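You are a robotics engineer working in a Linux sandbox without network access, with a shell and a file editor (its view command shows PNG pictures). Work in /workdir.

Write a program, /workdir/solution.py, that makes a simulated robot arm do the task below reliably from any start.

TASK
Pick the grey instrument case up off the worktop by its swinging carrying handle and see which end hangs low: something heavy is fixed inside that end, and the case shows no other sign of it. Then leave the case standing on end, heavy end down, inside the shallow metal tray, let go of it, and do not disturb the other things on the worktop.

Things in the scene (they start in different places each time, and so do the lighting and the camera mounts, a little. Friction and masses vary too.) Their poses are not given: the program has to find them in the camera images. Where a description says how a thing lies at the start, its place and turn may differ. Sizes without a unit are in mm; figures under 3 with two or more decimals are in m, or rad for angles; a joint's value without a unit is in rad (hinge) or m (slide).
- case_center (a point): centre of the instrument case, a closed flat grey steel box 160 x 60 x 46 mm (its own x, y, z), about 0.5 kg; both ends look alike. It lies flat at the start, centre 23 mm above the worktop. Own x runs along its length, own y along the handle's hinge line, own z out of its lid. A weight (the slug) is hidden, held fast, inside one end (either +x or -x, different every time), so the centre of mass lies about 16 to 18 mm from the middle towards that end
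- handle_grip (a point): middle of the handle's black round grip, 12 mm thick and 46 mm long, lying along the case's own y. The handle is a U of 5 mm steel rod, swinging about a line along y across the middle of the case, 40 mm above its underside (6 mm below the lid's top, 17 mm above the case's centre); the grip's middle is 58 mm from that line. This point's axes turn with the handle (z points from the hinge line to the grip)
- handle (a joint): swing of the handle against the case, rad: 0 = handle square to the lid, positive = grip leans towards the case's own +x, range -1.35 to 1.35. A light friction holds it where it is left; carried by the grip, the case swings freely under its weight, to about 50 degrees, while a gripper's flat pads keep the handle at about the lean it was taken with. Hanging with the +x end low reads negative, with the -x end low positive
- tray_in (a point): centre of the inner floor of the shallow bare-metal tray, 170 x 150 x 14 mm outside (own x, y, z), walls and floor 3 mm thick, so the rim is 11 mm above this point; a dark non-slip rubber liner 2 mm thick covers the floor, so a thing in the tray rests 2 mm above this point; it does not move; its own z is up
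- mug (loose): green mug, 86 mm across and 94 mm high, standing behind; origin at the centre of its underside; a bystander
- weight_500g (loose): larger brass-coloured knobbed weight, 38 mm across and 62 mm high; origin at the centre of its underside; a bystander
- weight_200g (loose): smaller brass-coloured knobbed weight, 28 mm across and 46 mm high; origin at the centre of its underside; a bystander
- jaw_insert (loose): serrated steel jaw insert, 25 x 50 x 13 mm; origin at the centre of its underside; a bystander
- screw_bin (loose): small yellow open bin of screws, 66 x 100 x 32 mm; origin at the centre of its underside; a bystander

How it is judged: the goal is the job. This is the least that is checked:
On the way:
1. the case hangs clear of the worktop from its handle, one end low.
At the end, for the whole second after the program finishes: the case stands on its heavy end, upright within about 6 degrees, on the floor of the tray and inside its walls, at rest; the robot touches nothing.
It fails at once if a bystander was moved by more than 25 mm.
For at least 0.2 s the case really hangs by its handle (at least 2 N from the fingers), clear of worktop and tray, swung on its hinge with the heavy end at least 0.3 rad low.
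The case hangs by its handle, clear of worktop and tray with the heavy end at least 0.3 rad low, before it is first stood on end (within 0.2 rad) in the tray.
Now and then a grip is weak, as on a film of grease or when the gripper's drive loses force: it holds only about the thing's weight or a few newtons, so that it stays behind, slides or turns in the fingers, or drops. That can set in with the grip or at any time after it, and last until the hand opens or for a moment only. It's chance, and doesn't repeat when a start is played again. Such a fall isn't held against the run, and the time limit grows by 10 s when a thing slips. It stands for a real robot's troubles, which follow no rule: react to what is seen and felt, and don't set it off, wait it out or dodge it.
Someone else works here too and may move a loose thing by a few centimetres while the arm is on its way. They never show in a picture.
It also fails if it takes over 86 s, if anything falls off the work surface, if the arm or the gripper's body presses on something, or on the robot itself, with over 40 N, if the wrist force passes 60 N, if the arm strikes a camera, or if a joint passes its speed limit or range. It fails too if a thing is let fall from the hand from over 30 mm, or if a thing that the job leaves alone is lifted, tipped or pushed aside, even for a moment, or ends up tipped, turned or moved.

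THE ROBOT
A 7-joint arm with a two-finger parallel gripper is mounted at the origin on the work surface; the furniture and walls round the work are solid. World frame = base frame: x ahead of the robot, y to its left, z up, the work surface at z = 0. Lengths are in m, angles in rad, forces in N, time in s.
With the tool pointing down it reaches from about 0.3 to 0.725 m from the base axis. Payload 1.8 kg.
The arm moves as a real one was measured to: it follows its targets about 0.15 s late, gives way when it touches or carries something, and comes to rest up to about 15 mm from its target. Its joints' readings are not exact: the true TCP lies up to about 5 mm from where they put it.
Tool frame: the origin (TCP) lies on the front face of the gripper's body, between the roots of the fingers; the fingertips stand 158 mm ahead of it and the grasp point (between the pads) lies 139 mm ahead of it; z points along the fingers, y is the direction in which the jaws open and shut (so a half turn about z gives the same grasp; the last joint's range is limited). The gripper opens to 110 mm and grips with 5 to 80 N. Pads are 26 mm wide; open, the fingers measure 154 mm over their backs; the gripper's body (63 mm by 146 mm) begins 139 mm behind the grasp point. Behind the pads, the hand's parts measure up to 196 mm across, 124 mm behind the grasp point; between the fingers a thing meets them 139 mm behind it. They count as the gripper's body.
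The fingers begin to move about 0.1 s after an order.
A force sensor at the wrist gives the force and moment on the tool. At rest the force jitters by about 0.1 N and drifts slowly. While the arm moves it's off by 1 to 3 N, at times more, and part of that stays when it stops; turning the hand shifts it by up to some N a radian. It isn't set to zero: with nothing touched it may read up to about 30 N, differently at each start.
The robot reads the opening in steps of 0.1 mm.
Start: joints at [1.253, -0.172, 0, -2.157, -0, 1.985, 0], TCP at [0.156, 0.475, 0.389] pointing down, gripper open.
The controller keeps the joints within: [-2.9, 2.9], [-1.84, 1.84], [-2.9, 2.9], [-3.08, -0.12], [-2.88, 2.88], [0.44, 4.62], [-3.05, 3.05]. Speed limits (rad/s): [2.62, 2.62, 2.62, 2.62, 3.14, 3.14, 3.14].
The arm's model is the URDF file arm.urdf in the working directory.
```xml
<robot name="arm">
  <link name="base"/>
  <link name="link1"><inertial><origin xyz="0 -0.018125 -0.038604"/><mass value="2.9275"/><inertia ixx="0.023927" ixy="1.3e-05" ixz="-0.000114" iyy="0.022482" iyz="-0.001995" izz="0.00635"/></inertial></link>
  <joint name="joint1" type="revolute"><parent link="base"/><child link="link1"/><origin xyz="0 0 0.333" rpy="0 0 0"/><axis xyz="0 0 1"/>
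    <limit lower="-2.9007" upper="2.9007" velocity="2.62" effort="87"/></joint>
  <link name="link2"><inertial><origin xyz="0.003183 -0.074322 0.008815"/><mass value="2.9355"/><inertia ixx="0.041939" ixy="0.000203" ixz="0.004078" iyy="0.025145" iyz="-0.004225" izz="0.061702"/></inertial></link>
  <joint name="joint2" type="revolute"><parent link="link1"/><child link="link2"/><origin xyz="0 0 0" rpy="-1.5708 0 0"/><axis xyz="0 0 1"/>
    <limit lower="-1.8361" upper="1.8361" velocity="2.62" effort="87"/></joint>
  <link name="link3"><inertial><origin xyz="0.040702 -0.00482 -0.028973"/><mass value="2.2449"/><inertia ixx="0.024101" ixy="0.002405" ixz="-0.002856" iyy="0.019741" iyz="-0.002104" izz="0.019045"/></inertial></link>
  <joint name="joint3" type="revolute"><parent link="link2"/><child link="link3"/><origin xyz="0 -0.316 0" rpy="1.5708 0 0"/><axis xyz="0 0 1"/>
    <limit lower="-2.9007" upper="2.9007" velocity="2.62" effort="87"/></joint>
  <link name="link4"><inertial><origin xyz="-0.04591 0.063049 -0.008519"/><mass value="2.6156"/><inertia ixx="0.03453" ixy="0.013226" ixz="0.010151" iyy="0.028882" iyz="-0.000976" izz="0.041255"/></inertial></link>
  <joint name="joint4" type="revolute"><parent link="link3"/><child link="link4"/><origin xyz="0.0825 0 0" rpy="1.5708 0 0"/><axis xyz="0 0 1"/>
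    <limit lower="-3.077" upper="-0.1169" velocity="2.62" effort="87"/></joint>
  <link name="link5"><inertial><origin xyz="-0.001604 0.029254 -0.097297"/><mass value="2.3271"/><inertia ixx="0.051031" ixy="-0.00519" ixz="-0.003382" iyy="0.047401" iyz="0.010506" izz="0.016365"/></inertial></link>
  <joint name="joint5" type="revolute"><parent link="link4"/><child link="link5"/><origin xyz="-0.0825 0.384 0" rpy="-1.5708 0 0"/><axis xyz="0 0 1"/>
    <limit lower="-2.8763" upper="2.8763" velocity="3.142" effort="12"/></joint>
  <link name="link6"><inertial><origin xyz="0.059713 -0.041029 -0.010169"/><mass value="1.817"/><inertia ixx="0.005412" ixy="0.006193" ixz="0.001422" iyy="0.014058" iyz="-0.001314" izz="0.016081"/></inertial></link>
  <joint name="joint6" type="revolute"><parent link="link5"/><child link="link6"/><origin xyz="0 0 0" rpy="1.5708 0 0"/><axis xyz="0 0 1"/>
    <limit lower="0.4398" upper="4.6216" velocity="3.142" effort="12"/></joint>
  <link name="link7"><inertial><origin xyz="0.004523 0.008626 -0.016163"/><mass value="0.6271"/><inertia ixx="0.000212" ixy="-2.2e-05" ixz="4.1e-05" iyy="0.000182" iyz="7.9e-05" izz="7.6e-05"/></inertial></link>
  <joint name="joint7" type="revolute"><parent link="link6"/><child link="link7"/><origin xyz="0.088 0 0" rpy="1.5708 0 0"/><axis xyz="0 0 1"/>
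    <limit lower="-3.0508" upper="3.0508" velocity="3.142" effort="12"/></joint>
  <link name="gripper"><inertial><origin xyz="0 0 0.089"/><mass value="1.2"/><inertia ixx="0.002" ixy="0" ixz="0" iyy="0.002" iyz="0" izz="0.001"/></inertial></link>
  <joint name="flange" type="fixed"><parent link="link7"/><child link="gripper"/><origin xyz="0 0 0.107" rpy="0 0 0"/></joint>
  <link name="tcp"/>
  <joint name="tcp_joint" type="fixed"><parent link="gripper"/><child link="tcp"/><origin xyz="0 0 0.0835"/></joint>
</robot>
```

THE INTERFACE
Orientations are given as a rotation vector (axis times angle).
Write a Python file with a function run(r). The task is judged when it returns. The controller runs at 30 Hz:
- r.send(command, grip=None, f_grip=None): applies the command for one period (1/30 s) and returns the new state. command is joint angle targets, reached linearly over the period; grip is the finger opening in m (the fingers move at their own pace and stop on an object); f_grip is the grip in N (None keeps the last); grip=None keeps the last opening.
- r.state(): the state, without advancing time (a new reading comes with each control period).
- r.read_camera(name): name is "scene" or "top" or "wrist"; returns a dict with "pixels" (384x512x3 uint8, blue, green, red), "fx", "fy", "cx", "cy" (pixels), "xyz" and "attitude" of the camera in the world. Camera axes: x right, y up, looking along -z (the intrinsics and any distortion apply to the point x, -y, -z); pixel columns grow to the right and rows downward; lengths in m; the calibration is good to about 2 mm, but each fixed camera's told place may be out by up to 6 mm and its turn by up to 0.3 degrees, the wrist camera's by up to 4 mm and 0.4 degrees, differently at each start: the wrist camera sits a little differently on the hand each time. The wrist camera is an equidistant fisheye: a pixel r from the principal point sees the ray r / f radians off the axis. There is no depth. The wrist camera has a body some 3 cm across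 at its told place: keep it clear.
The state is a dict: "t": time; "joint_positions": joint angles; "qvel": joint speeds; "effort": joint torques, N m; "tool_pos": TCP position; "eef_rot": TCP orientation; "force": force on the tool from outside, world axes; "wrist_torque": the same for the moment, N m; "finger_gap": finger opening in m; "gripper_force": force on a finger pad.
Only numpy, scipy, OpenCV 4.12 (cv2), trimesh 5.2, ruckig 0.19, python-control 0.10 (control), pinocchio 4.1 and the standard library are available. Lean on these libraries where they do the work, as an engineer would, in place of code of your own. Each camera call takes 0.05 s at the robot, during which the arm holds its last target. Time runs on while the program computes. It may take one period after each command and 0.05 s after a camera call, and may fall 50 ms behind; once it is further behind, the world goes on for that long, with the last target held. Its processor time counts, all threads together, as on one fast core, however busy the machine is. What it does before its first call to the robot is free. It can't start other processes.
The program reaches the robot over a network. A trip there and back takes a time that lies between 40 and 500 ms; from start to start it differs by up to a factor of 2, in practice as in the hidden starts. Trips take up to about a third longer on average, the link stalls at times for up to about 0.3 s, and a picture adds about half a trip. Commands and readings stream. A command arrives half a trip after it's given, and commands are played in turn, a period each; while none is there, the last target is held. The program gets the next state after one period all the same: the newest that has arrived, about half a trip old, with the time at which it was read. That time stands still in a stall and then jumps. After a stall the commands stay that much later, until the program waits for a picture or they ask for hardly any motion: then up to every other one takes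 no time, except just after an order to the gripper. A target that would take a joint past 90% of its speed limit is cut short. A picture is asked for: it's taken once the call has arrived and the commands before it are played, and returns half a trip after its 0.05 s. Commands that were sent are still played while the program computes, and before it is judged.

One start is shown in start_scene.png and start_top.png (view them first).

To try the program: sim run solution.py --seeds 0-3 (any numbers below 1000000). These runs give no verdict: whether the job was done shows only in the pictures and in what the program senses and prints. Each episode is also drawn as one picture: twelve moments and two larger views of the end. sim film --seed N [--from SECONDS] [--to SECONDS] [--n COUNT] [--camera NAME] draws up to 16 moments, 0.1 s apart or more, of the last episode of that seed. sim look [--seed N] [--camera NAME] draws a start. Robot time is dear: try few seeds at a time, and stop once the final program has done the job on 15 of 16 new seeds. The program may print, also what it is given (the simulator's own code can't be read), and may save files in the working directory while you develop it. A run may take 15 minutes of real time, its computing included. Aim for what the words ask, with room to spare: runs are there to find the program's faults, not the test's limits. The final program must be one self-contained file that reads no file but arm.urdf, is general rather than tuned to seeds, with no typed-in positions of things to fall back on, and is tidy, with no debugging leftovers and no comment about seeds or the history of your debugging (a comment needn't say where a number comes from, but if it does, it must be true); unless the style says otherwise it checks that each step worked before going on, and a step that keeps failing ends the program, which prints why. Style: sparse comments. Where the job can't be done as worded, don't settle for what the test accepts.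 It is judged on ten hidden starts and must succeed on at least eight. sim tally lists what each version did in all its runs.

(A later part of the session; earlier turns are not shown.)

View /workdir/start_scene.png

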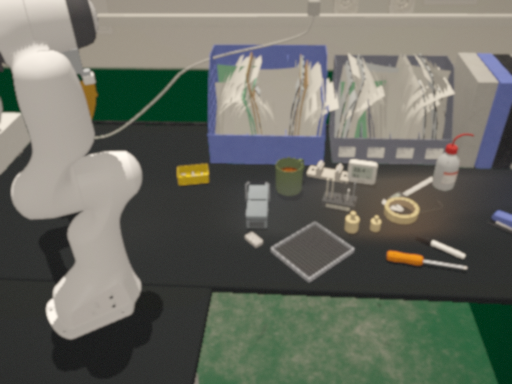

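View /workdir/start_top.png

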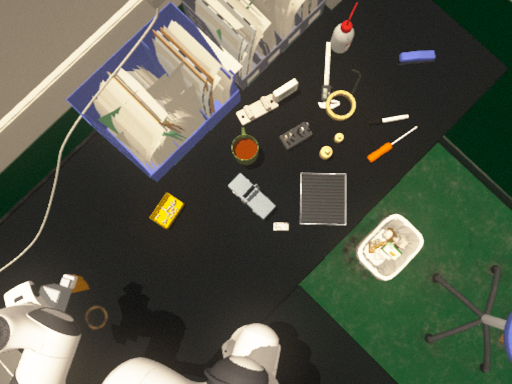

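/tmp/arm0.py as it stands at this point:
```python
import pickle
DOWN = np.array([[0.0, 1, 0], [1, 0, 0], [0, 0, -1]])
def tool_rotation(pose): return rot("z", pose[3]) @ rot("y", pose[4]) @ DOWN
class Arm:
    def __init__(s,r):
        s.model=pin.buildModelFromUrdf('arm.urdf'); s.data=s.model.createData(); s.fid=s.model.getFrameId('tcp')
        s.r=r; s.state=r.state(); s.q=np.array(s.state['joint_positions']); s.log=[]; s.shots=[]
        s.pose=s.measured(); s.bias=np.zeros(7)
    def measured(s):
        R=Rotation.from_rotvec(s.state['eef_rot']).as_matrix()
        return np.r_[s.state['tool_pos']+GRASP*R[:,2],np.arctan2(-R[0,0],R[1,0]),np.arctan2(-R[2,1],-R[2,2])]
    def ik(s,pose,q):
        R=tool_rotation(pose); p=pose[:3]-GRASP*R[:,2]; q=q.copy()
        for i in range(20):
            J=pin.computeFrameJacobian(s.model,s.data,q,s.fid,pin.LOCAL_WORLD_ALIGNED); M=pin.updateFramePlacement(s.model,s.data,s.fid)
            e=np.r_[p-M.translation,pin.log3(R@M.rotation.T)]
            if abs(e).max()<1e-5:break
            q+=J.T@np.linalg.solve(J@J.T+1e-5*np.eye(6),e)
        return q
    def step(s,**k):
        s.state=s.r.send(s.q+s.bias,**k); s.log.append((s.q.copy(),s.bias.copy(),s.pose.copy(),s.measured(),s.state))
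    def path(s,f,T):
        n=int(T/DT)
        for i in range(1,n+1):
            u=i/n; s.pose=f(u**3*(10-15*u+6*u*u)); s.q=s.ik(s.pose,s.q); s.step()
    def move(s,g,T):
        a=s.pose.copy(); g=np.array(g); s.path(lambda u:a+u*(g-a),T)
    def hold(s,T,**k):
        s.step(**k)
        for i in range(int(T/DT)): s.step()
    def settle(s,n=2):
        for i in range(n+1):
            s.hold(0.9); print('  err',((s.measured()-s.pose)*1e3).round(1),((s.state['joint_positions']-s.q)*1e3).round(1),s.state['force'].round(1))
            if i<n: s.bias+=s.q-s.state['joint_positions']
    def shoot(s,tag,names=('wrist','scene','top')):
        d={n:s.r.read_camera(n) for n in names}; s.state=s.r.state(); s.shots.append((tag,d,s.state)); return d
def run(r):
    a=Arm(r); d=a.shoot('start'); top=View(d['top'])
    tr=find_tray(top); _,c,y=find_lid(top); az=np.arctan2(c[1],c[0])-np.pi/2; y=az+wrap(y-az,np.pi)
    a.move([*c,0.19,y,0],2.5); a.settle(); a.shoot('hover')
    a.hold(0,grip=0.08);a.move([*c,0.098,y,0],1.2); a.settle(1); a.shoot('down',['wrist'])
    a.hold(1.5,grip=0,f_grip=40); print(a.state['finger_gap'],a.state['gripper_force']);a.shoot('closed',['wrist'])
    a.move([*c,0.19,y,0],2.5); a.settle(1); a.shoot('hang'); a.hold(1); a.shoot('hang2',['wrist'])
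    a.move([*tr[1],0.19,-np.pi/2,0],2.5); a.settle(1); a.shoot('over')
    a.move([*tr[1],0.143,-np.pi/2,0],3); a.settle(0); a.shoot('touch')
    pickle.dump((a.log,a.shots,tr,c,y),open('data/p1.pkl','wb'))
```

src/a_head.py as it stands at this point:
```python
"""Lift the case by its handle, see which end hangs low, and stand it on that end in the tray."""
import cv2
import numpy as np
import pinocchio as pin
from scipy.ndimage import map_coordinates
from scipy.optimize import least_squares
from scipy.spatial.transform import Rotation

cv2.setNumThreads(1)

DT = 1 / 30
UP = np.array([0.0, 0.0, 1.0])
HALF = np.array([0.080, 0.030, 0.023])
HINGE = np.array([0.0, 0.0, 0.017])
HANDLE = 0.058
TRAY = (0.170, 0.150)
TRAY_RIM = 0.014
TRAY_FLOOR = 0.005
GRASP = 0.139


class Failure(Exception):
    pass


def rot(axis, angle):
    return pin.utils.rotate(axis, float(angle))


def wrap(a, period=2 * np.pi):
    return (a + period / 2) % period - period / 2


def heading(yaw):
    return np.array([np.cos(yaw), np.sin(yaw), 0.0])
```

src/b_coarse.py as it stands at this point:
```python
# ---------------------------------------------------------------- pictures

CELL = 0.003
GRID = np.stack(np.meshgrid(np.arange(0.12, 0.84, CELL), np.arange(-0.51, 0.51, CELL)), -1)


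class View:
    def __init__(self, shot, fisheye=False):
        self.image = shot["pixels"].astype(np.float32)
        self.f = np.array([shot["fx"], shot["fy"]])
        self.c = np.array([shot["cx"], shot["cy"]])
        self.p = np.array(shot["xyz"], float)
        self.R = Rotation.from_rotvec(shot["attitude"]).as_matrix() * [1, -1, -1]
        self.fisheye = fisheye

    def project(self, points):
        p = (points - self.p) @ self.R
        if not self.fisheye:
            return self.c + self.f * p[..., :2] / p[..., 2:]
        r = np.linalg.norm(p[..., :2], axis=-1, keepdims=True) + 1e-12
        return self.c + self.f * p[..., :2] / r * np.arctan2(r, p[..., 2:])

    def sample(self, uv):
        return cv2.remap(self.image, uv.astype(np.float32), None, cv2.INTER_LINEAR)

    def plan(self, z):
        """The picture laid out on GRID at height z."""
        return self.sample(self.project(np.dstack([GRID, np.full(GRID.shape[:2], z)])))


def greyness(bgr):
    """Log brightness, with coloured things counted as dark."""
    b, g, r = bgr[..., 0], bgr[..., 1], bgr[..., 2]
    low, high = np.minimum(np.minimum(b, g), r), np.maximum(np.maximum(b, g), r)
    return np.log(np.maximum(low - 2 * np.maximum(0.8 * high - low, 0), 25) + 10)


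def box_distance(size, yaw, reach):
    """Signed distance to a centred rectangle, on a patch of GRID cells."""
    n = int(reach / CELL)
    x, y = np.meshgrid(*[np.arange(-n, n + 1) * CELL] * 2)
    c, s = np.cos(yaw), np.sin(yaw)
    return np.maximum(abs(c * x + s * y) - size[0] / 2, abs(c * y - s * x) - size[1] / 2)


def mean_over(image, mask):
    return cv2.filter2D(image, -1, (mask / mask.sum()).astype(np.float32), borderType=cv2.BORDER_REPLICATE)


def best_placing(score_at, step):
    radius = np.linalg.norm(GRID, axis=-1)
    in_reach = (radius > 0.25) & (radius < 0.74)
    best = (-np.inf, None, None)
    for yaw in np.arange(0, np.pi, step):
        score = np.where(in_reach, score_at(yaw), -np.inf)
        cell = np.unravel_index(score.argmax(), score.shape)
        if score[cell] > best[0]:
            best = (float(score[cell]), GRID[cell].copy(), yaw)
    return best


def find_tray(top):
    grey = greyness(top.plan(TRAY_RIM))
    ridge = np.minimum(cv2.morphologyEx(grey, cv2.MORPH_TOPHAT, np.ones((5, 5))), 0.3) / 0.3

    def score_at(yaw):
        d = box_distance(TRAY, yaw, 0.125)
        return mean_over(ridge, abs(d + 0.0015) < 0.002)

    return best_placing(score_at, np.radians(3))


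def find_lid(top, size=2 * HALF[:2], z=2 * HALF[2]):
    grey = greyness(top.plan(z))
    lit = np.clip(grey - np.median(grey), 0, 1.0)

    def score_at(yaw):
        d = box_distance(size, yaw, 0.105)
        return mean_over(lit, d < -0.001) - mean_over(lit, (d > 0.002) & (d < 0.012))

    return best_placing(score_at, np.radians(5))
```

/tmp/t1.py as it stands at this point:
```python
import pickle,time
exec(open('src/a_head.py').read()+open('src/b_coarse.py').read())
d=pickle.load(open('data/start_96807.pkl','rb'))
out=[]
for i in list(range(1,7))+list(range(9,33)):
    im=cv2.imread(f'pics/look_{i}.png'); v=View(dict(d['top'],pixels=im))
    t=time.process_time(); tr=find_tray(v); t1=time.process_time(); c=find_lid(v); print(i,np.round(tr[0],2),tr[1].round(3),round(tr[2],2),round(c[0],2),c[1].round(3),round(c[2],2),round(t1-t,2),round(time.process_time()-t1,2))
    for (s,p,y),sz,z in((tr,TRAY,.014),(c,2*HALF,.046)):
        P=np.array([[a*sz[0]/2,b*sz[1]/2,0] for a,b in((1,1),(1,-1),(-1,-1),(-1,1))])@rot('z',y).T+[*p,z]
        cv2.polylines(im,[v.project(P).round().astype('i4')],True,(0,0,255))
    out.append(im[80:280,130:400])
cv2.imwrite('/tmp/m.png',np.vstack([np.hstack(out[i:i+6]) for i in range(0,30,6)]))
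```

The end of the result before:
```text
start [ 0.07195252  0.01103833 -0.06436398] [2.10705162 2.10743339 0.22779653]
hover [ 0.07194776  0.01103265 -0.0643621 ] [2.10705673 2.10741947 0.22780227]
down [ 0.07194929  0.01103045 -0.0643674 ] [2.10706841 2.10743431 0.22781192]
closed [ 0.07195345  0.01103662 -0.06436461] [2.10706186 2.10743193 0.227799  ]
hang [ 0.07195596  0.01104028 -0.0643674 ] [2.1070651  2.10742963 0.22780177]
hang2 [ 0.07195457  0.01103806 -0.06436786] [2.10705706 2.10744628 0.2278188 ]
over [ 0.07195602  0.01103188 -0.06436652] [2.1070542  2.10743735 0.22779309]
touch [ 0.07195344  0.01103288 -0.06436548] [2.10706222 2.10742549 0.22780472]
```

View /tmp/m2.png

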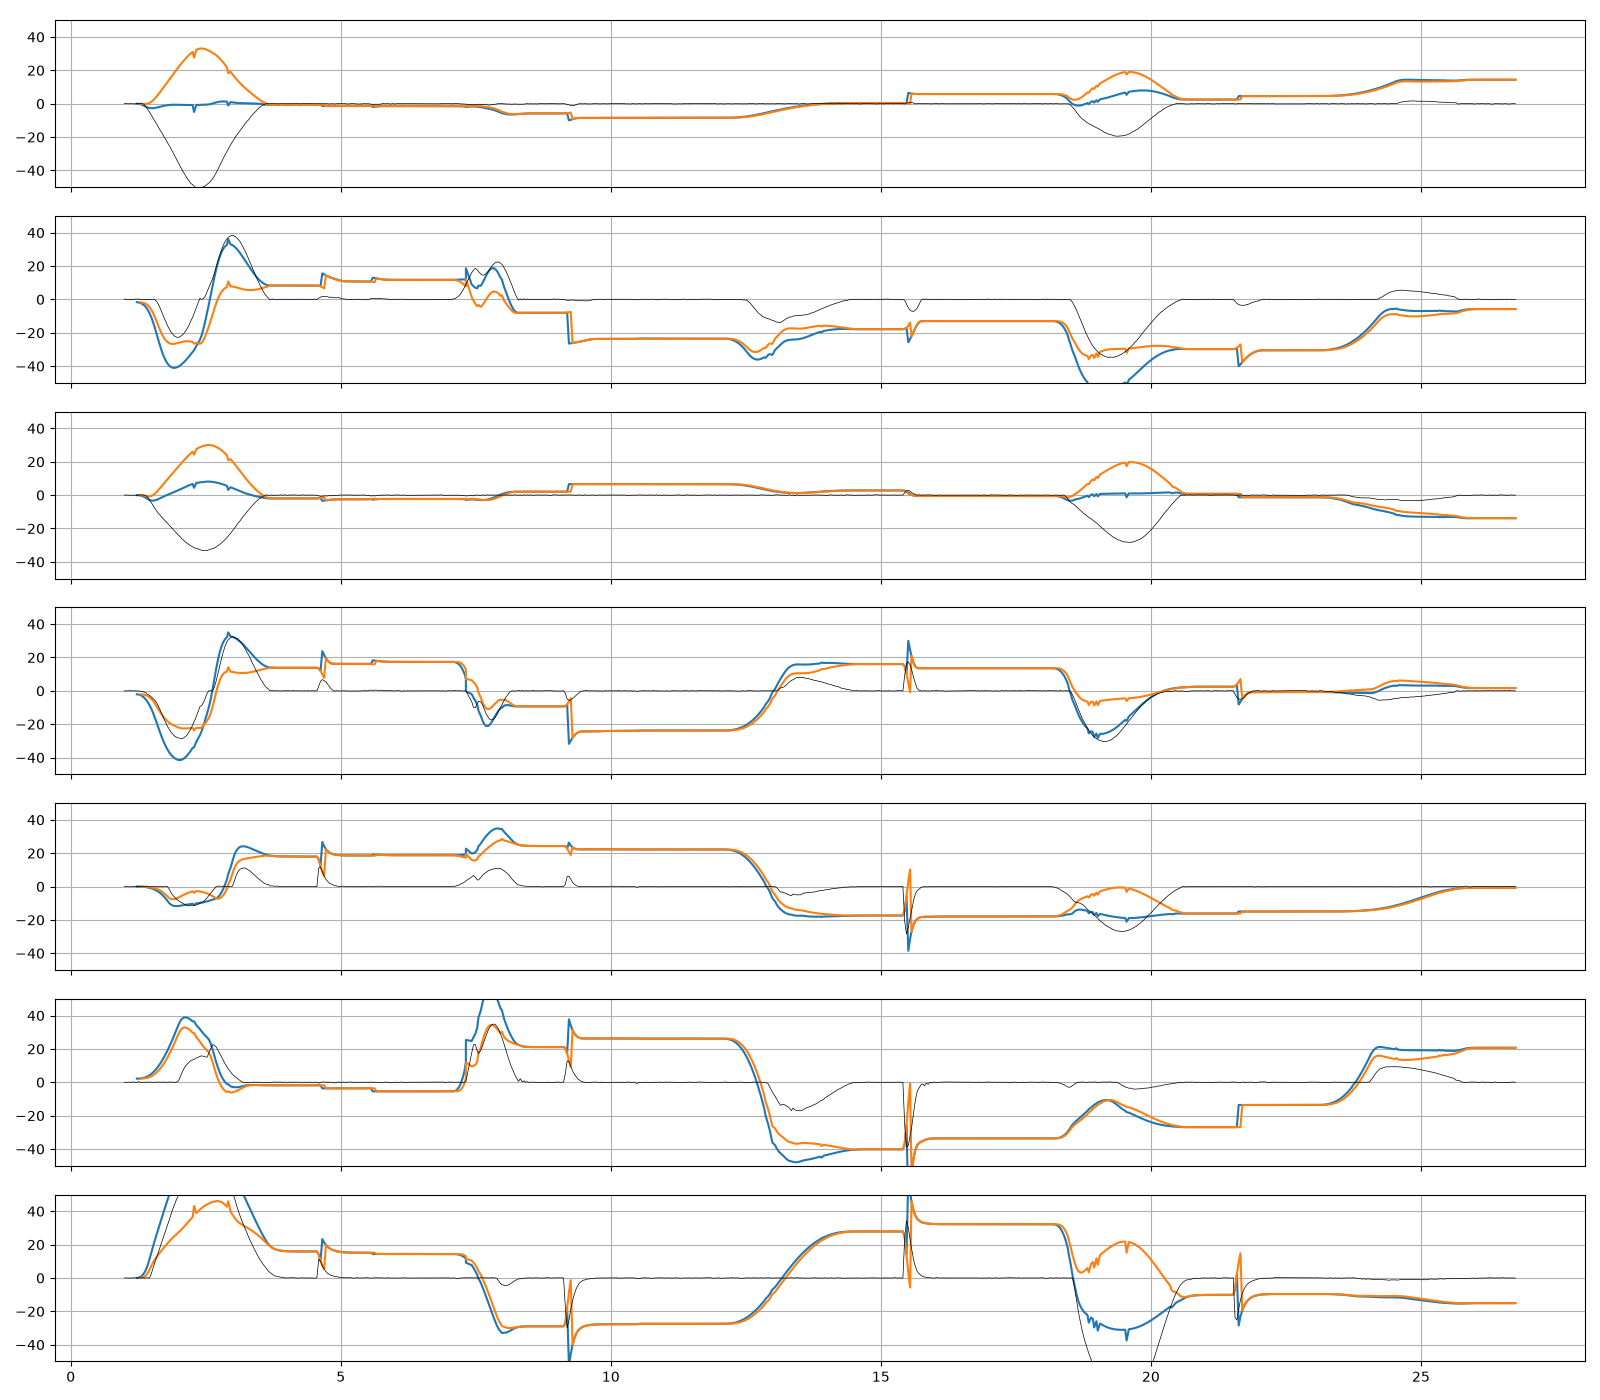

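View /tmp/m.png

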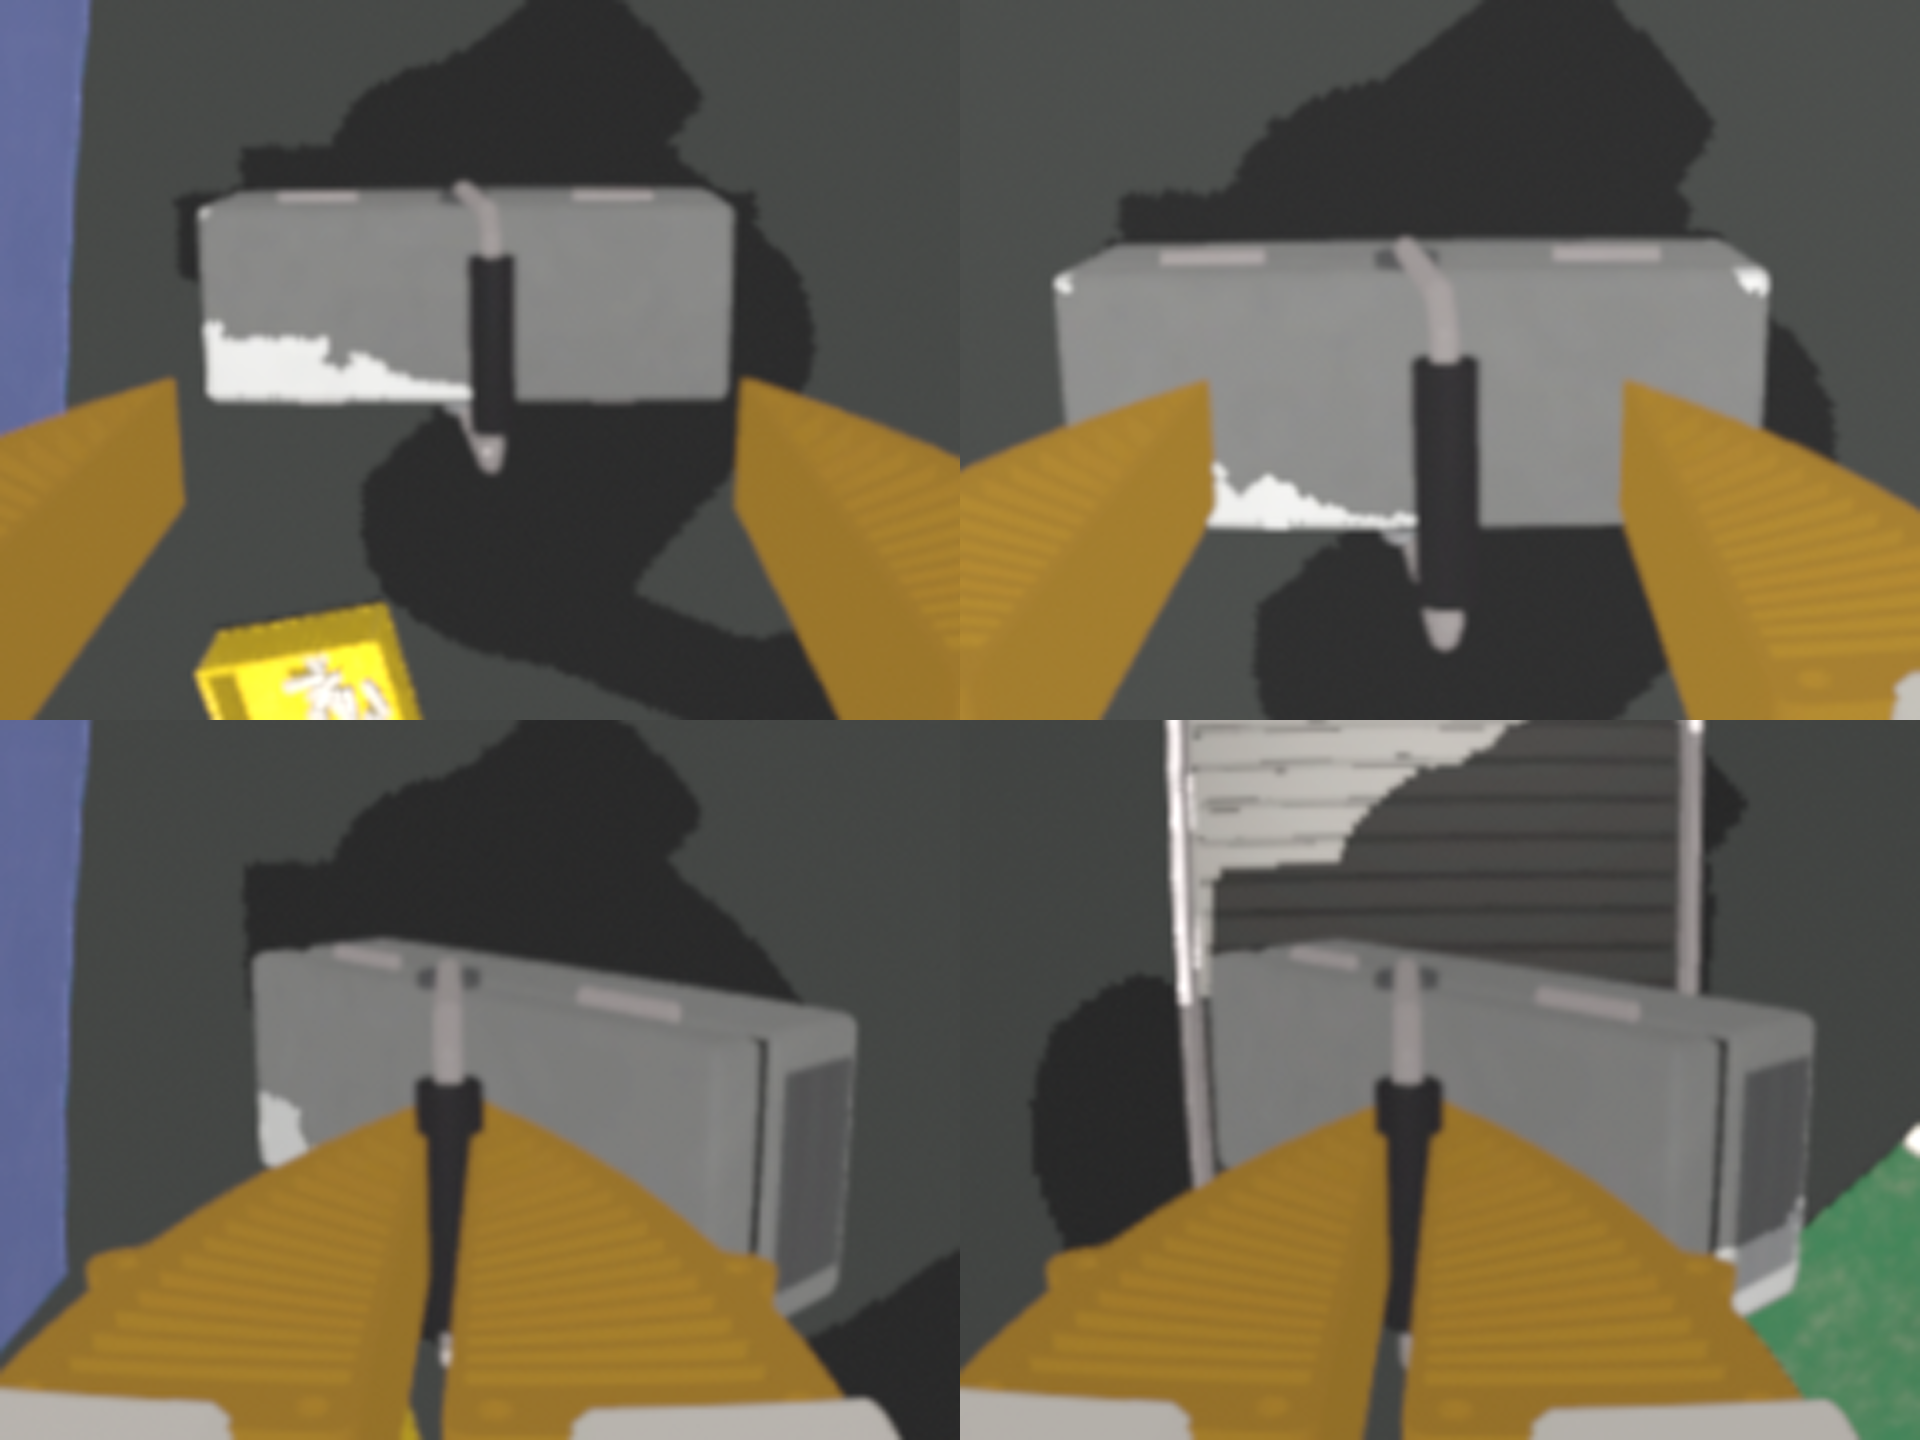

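```bash
cd /workdir; cat > /tmp/id.py <<'E'
import pickle,numpy as np,pinocchio as pin
import matplotlib; matplotlib.use('Agg'); import matplotlib.pyplot as P
log,shots,*_=pickle.load(open('data/p1.pkl','rb'))
M=pin.buildModelFromUrdf('arm.urdf');D=M.createData()
c=np.array([l[0]+l[1] for l in log]);m=np.array([l[4]['joint_positions'] for l in log]);v=np.array([l[4]['qvel'] for l in log]);t=np.array([l[4]['t'] for l in log])
tau=np.array([l[4]['effort']-pin.computeGeneralizedGravity(M,D,q) for l,q in zip(log,m)])
idx=[i for i in range(20,len(t)) if abs(c[i]-c[i-18]).max()<1e-6]
for fr in ('tcp','gripper'):
  A=[];b=[]
  for i in idx:
    J=pin.computeFrameJacobian(M,D,m[i],M.getFrameId(fr),pin.LOCAL_WORLD_ALIGNED);e=c[i]-m[i]
    A.append(np.c_[np.diag(e),J[:3].T@J[:3]@e,J[3:].T@J[3:]@e,np.eye(7)]);b.append(tau[i])
  A=np.vstack(A);b=np.hstack(b);x=np.linalg.lstsq(A,b,rcond=None)[0];print(fr,x.round(2),(A@x-b).reshape(-1,7).std(0))
f,a=P.subplots(7,figsize=(16,14),sharex=True)
ext=np.array([pin.computeFrameJacobian(M,D,q,M.getFrameId('tcp'),pin.LOCAL_WORLD_ALIGNED)[2]*(-5.2*(tt>12.5)) for q,tt in zip(m,t)])
for j in range(7): a[j].plot(t,tau[:,j]+ext[:,j]);a[j].plot(t,np.tanh(v[:,j]/.02)*.5,'k',lw=.5);a[j].grid()
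P.tight_layout();P.savefig('/tmp/m2.png')
for j in range(7):
  print(j,[np.median((tau+ext)[(s*v[:,j]>.008)&(s*v[:,j]<.3),j]).round(2) for s in (1,-1)])
E
python3 /tmp/id.py
```

View /tmp/m2.png

```text
tcp [ 8.8120e+01  4.5320e+01  1.7230e+01  3.3650e+01  3.7390e+01  2.4400e+01
  1.4830e+01  6.8467e+02  6.3700e+00 -3.0000e-01  1.0000e-01 -1.9000e-01
  7.0000e-02  4.0000e-02  8.0000e-02 -6.0000e-02] [0.24644059 0.05261907 0.38206818 0.22461423 0.05628648 0.15747471
 0.09060812]
gripper [ 4.0720e+01  3.0130e+01  5.1600e+01  2.5480e+01  3.4710e+01  2.4920e+01
  9.8700e+00  7.4549e+02  1.5040e+01  0.0000e+00  1.6000e-01  9.0000e-02
 -0.0000e+00  1.0000e-02  1.0000e-02 -9.0000e-02] [0.01095247 0.01855522 0.01084999 0.01621365 0.00655663 0.00873728
 0.00713027]
0 [np.float64(0.98), np.float64(-0.37)]
1 [np.float64(0.32), np.float64(-2.01)]
2 [np.float64(0.48), np.float64(-0.45)]
3 [np.float64(1.68), np.float64(-0.32)]
4 [np.float64(0.99), np.float64(-0.61)]
5 [np.float64(0.85), np.float64(-0.92)]
6 [np.float64(0.48), np.float64(-0.49)]
```

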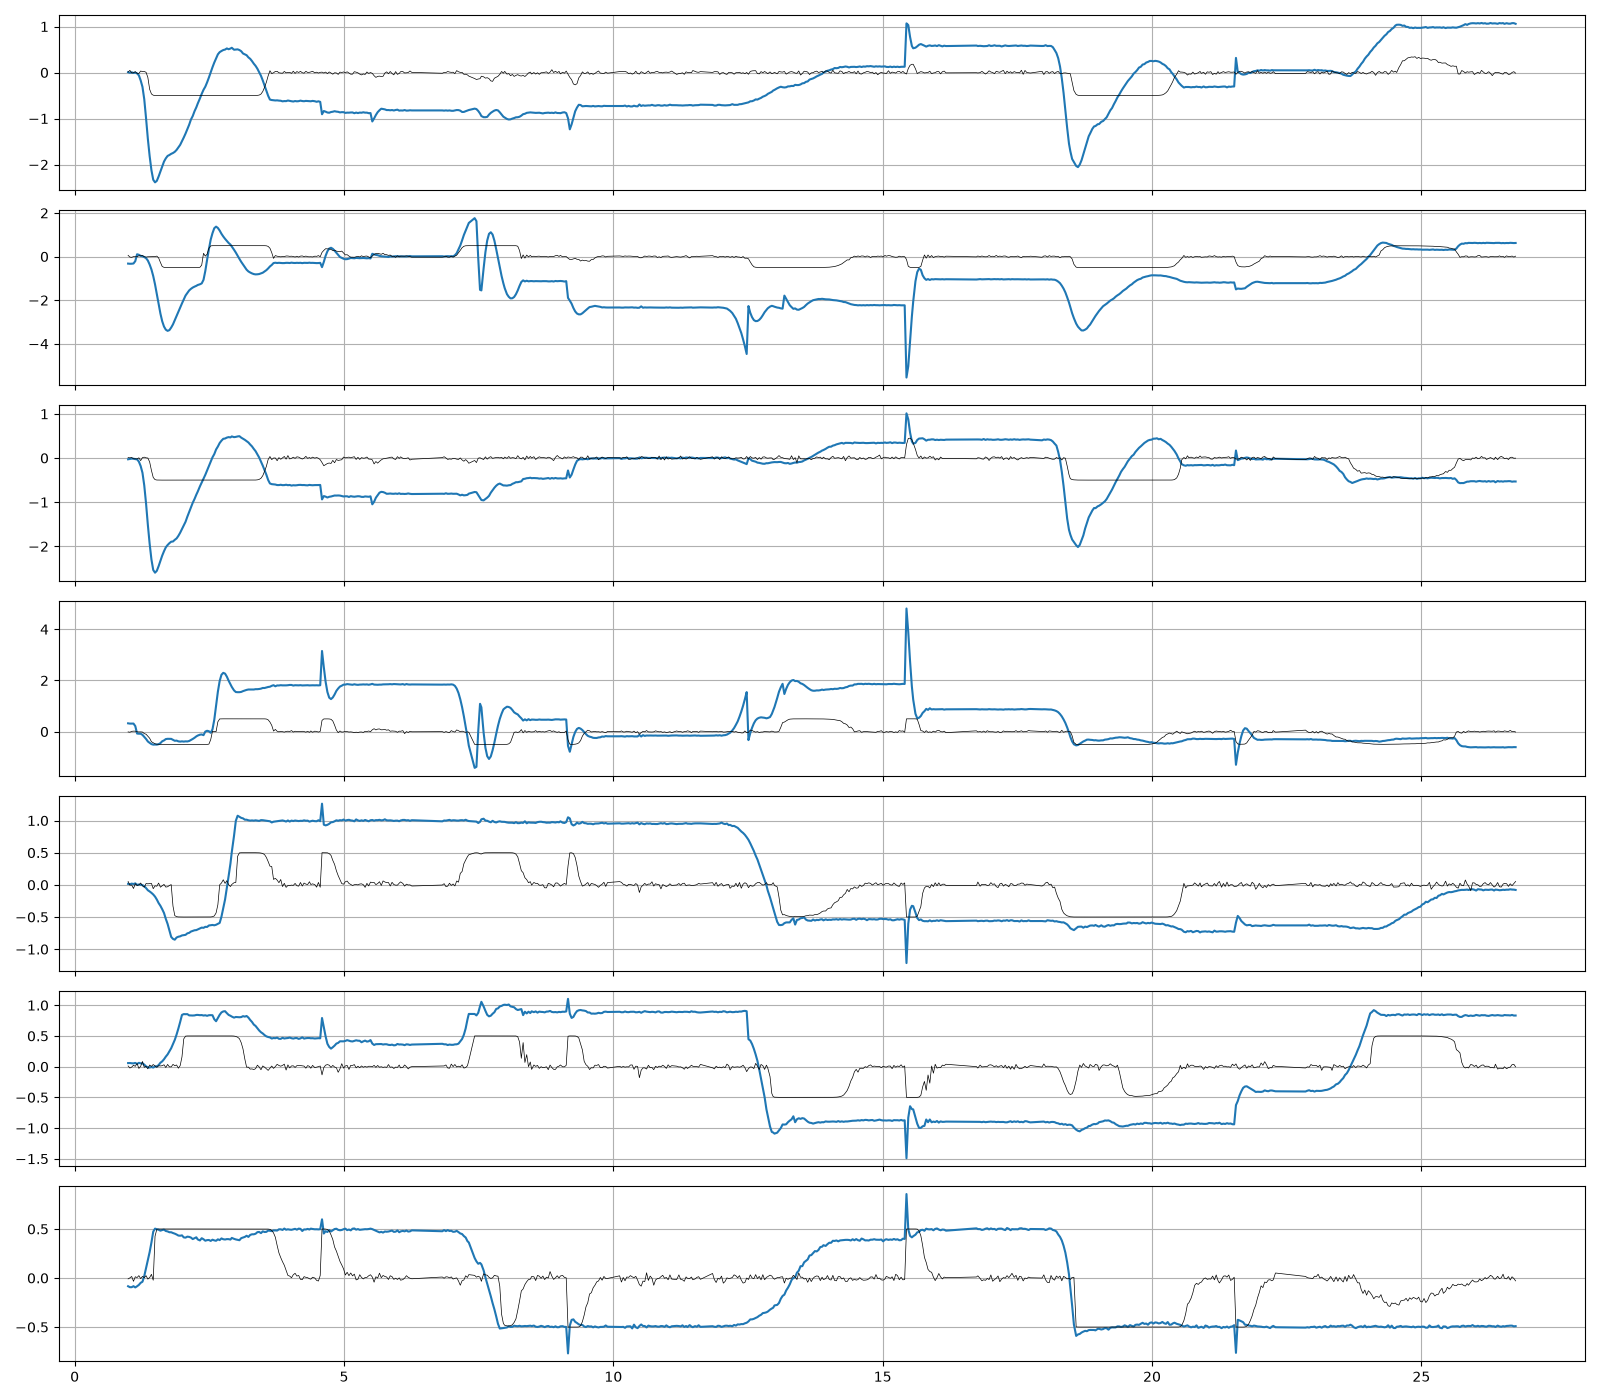

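```bash
cd /workdir; cat > src/a_head.py <<'E'
"""Lift the case by its handle, see which end hangs low, and stand it on that end in the tray.

The hanging case is lowered until its low edge rests on the tray's liner, then rolled upright
about that edge by the handle. A pose is (x, y, z, yaw, roll, pitch): for the case, of its centre;
for the hand, of the grasp point, with x along the jaws' travel and z up the fingers.
"""
import itertools

import cv2
import numpy as np
import pinocchio as pin
import ruckig
from scipy import ndimage
from scipy.optimize import least_squares
from scipy.spatial.transform import Rotation

cv2.setNumThreads(1)

DT = 1 / 30
X, Y, Z, YAW, ROLL, PITCH = range(6)
HALF = np.array([0.080, 0.030, 0.023])
ROUNDING = 0.003
HINGE = np.array([0.0, 0.0, 0.017])
HANDLE = 0.058
TRAY = np.array([0.170, 0.150])
TRAY_RIM = 0.014
TRAY_FLOOR = 0.005
GRASP = 0.139
FINGERTIP = 0.019


class Setback(Exception):
    """A step did not work."""


def wrap(angle, period=2 * np.pi):
    return (angle + period / 2) % period - period / 2


def turn(pose):
    return Rotation.from_euler("ZXY", pose[..., 3:]).as_matrix()


def make_pose(point, matrix):
    return np.r_[point, Rotation.from_matrix(matrix).as_euler("ZXY")]


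def on(pose, local):
    """World position of a point given in the pose's own axes."""
    return pose[..., :3] + np.einsum("...ij,...j->...i", turn(pose), local)


def shifted(pose, offset, pitch=0.0):
    return pose + np.r_[offset, 0, 0, pitch]


def handle_arm(lean):
    return HANDLE * np.stack([np.sin(lean), 0 * lean, np.cos(lean)], -1)


def low_edge(case):
    return on(case, [np.sign(case[PITCH]) * HALF[0], 0, -HALF[2]])


def spread(centre, steps):
    """Grid of vectors round centre; steps maps an index to (reach, spacing)."""
    axes = [[value] for value in centre]
    for i, (reach, spacing) in steps.items():
        n = round(reach / spacing)
        axes[i] = centre[i] + spacing * np.arange(-n, n + 1)
    return np.array(list(itertools.product(*axes)))


E
cat > src/b_coarse.py <<'E'
# ---------------------------------------------------------------- plan views

CELL = 0.003
GRID = np.stack(np.meshgrid(np.arange(0.12, 0.84, CELL), np.arange(-0.57, 0.51, CELL)), -1)


class View:
    def __init__(self, shot, fisheye):
        self.image = shot["pixels"].astype(np.float32)
        self.focal = np.array([shot["fx"], shot["fy"]])
        self.centre = np.array([shot["cx"], shot["cy"]])
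        self.place = np.array(shot["xyz"], float)
        self.axes = Rotation.from_rotvec(shot["attitude"]).as_matrix() * [1, -1, -1]
        self.fisheye = fisheye
        # Closing wipes out the thin dark ribs of the tray's liner.
        self.grey = cv2.morphologyEx(greyness(cv2.GaussianBlur(self.image, (0, 0), 0.6)),
                                     cv2.MORPH_CLOSE, np.ones((5, 5)))
        orange = cv2.inRange(cv2.cvtColor(shot["pixels"], cv2.COLOR_BGR2HSV), (10, 120, 50), (30, 255, 255))
        self.fingers = cv2.dilate(orange, np.ones((7, 7)))

    def project(self, points):
        p = (points - self.place) @ self.axes
        if not self.fisheye:
            return self.centre + self.focal * p[..., :2] / p[..., 2:]
        off_axis = np.hypot(p[..., :1], p[..., 1:2]) + 1e-12
        return self.centre + self.focal * p[..., :2] / off_axis * np.arctan2(off_axis, p[..., 2:])

    def plan(self, z):
        """The picture laid out on GRID at height z; white where it does not reach."""
        uv = self.project(np.dstack([GRID, np.full(GRID.shape[:2], z)]))
        return cv2.remap(self.image, uv.astype(np.float32), None, cv2.INTER_LINEAR, borderValue=(255,) * 3)


def sample(image, uv, order=1):
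    return ndimage.map_coordinates(image, [uv[..., 1], uv[..., 0]], order=order, mode="nearest")


def greyness(bgr):
    """Log brightness, with coloured things counted as dark."""
    b, g, r = cv2.split(bgr)
    low, high = np.minimum(np.minimum(b, g), r), np.maximum(np.maximum(b, g), r)
    return np.log(np.maximum(low - 2 * np.maximum(0.75 * high - low, 0), 20) + 10)


def box_distance(xy, size, yaw):
    c, s = np.cos(yaw), np.sin(yaw)
    x, y = xy[..., 0], xy[..., 1]
    return np.maximum(abs(c * x + s * y) - size[0] / 2, abs(c * y - s * x) - size[1] / 2)


def find_rectangle(image, size, z, template, step):
    """Best pose and score of a template, given as a function of the distance to a rectangle."""
    n = int((np.hypot(*size) / 2 + 0.02) / CELL)
    patch = np.stack(np.meshgrid(*[np.arange(-n, n + 1) * CELL] * 2), -1)
    in_reach = abs(np.linalg.norm(GRID, axis=-1) - 0.5) < 0.24
    best, best_score = None, -np.inf
    for yaw in np.arange(0, np.pi, step):
        kernel = template(box_distance(patch, size, yaw)).astype(np.float32)
        score = np.where(in_reach, cv2.filter2D(image, -1, kernel), -np.inf)
        cell = np.unravel_index(score.argmax(), score.shape)
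        if score[cell] > best_score:
            best, best_score = np.r_[GRID[cell], z, yaw, 0, 0], score[cell]
    return best, best_score


def averaging(mask):
    return mask / mask.sum()


def find_tray(top):
    ridge = cv2.morphologyEx(greyness(top.plan(TRAY_RIM)), cv2.MORPH_TOPHAT, np.ones((5, 5)))
    tray, score = find_rectangle(np.minimum(ridge / 0.3, 1), TRAY, TRAY_FLOOR,
                                 lambda d: averaging(abs(d + 0.0015) < 0.002), np.radians(3))
    if score < 0.5:
        raise Setback("the tray is not to be seen")
    return tray


def find_lid(top, contrast=1.0):
    grey = greyness(top.plan(2 * HALF[2]))
    lit = np.clip(grey - np.median(grey), 0, contrast)
    case, score = find_rectangle(lit, 2 * HALF[:2], HALF[2],
                                 lambda d: averaging(d < -0.001) - averaging(abs(d - 0.007) < 0.005), np.radians(6))
    if score < 0.3:
        raise Setback("the case is not to be seen")
    return case


E
cat > src/c_fit.py <<'E'
# ---------------------------------------------------------------- outline of the case

def edge_points(spacing):
    """Points along the edges of the case's unrounded core, each with the normals of its two faces."""
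    core, eye, rows = HALF - ROUNDING, np.eye(3), []
    for along, a, b in ((0, 1, 2), (1, 2, 0), (2, 0, 1)):
        n = round(2 * core[along] / spacing)
        for sa, sb, k in itertools.product((-1, 1), (-1, 1), range(n)):
            unit = ((2 * k + 1) / n - 1) * eye[along] + sa * eye[a] + sb * eye[b]
            rows.append((core * unit, sa * eye[a], sb * eye[b]))
    return np.array(rows).transpose(1, 0, 2)


COARSE_EDGES, FINE_EDGES = edge_points(0.011), edge_points(0.004)


def outline(view, poses, edges):
    """Silhouette points not hidden by the fingers: pose index, own coordinates, pixel, outward pixels per mm."""
    points, face_a, face_b = edges
    R = turn(poses)
    camera = np.einsum("nij,ni->nj", R, view.place - poses[:, :3])
    a = camera @ face_a.T - (points * face_a).sum(1)
    b = camera @ face_b.T - (points * face_b).sum(1)
    n, k = np.nonzero(a * b < 0)
    a, b = abs(a[n, k, None]), abs(b[n, k, None])
    normal = (b * face_a[k] + a * face_b[k]) / np.hypot(a, b)
    local = points[k] + ROUNDING * normal
    world = poses[n, :3] + np.einsum("nij,nj->ni", R[n], local)
    uv = view.project(world)
    out = view.project(world + 0.001 * np.einsum("nij,nj->ni", R[n], normal)) - uv
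    seen = sample(view.fingers, uv, 0) == 0
    return n[seen], local[seen], uv[seen], out[seen]


def edge_strength(step):
    """The case is mostly, but not always, brighter than what is behind it."""
    return np.tanh(abs(step) / 0.3) * np.where(step > 0, 1, 0.55)


def refine(view, pose_of, start, sigma):
    x = start
    for reach in (7, 4, 3):
        _, local, uv, out = outline(view, pose_of(x)[None], FINE_EDGES)
        if len(local) < 25:
            return x, 0.0
        out /= np.linalg.norm(out, axis=1, keepdims=True)
        offsets = np.arange(-reach - 1.5, reach + 1.6, 0.5)
        profile = sample(view.grey, uv[:, None] + offsets[:, None] * out[:, None])
        offsets, step = offsets[3:-3], profile[:, :-6] - profile[:, 6:]
        peak = abs(step) >= ndimage.maximum_filter1d(abs(step), 5, axis=1)
        strength = edge_strength(step) * peak
        best = (strength * np.exp(-0.5 * (offsets / reach) ** 2)).argmax(1)
        weight = strength[np.arange(len(best)), best]
        target = uv + offsets[best, None] * out

        def miss(params):
            return ((view.project(on(pose_of(params), local)) - target) * out).sum(1)

        def residuals(scaled):
            return np.r_[weight * 2 * np.arctan(miss(start + scaled * sigma) / 2), scaled]

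        x = start + sigma * least_squares(residuals, (x - start) / sigma, max_nfev=6).x
    return x, float(np.mean(weight * np.exp(-0.5 * miss(x) ** 2)))


def fit_case(view, guesses, sigma, pose_of=lambda x: x):
    """The parameters that best explain the picture, and how much of the outline bears them out (0 to 1)."""
    n, _, uv, out = outline(view, pose_of(guesses), COARSE_EDGES)
    strength = edge_strength(sample(view.grey, uv - 4 * out, 0) - sample(view.grey, uv + 4 * out, 0))
    score = np.bincount(n, strength, len(guesses)) / (np.bincount(n, minlength=len(guesses)) + 8)
    fits = [refine(view, pose_of, guesses[i], np.array(sigma)) for i in np.argsort(-score)[:4]]
    return max(fits, key=lambda fit: fit[1])


def fit_held(view, hand):
    """The case on the handle in the hand: its pose, the grip's place in the hand, and the fit's quality."""
    def pose_of(x):
        case = np.concatenate([on(hand, x[..., :3] - handle_arm(x[..., 6])), hand[3:] + x[..., 3:6]], -1)
        case[..., :3] = on(case, -HINGE)
        return case

    guesses = spread(np.zeros(7), {Y: (0.006, 0.006), PITCH: (1.4, 0.07), 6: (0.8, 0.08)})
    guesses = guesses[abs(guesses[:, PITCH] - guesses[:, 6]) < 1.4]
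    x, quality = fit_case(view, guesses, [0.002, 0.006, 0.006, 0.03, 0.04, 0.2, 0.2], pose_of)
    return pose_of(x), x[:3], quality


def find_lean(view, case):
    """Swing of the handle against the case, from its black grip."""
    leans = np.arange(-1.36, 1.37, 0.02)
    bar = HINGE + handle_arm(leans)[:, None] + np.outer(np.linspace(-0.02, 0.02, 15), [0, 1, 0])
    left, dark_a, dark_b, right = (sample(view.grey, view.project(on(case, bar + [dx, 0, 0])))
                                   for dx in (-0.009, -0.0035, 0.0035, 0.009))
    return leans[(np.minimum(left, right) - dark_a - dark_b).mean(1).argmax()]


E
cat > /tmp/t2.py <<'E'
import pickle,time
exec(''.join(open('src/'+f).read() for f in('a_head.py','b_coarse.py','c_fit.py')))
np.set_printoptions(precision=3,suppress=True,linewidth=200)
log,shots,tr,c,y=pickle.load(open('data/p1.pkl','rb'))
DOWN = np.array([[0.0, 1, 0], [1, 0, 0], [0, 0, -1]])
out=[]
for tag,d,s in shots[1:]:
    v=View(d['wrist'],True);R=Rotation.from_rotvec(s['eef_rot']).as_matrix();hand=make_pose(s['tool_pos']+GRASP*R[:,2],R@DOWN)
    t=time.process_time(); im=cv2.resize(d['wrist']['pixels'],None,fx=2,fy=2)
    if tag in('hover','down'):
        p,q=fit_case(v,spread(np.r_[c+.03,.023,y+.2,0,0],{X:(.06,.006),Y:(.06,.006),YAW:(.4,.1)}),[.01,.01,.003,.1,.01,.01]); l=find_lean(v,p);print(tag,p,q,l)
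        cv2.circle(im,tuple((v.project(on(p,HINGE+handle_arm(l)))*2+.5).round().astype(int)),3,(0,255,0))
    else:
        p,g,q=fit_held(v,hand);print(tag,p,g,q,low_edge(p))
    print('   ',hand,time.process_time()-t)
    for u in outline(v,p[None],FINE_EDGES)[2]: cv2.circle(im,tuple((u*2+.5).round().astype(int)),1,(0,0,255),-1)
    out.append(im[220:580,260:740])
cv2.imwrite('/tmp/m.png',np.vstack([np.hstack(out[:3]),np.hstack(out[4:7])]))
E
OMP_NUM_THREADS=1 python3 /tmp/t2.py
```

View /tmp/m.png

```text
hover [ 0.528  0.123  0.027 -2.267  0.018  0.002] 0.8719370904497691 0.16000000000000125
    [ 0.522  0.123  0.19  -2.27   0.001  0.001] 0.273582447
down [ 0.527  0.124  0.026 -2.265  0.01   0.001] 0.8656225645075629 0.16000000000000125
    [ 0.525  0.122  0.096 -2.27   0.002 -0.007] 0.20685247500000004
closed [ 0.528  0.124  0.027 -2.264  0.015 -0.01 ] [0.    0.    0.006] 0.9341982401394608 [0.579 0.185 0.003]
    [ 0.525  0.122  0.096 -2.27   0.002 -0.007] 0.17656305400000005
hang [ 0.516  0.114  0.128 -2.266  0.002 -0.84 ] [0.    0.001 0.005] 0.887295893299641 [0.539 0.142 0.053]
    [ 0.522  0.122  0.193 -2.267 -0.002  0.002] 0.17086378400000002
hang2 [ 0.516  0.114  0.129 -2.266  0.002 -0.842] [0.    0.001 0.005] 0.8857128841828057 [0.539 0.142 0.054]
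    [ 0.522  0.122  0.193 -2.267 -0.002  0.002] 0.18085575200000004
over [ 0.402 -0.181  0.128 -1.558  0.003 -0.829] [-0.     0.     0.007] 0.8140895023641782 [ 0.402 -0.144  0.053]
    [ 0.402 -0.172  0.19  -1.571 -0.011 -0.001] 0.1801022349999999
touch [ 0.394 -0.177  0.091 -1.544  0.003 -0.772] [-0.     0.001  0.013] 0.7480497017418007 [ 0.393 -0.136  0.018]
    [ 0.394 -0.171  0.148 -1.565 -0.024 -0.   ] 0.22577785699999975
```

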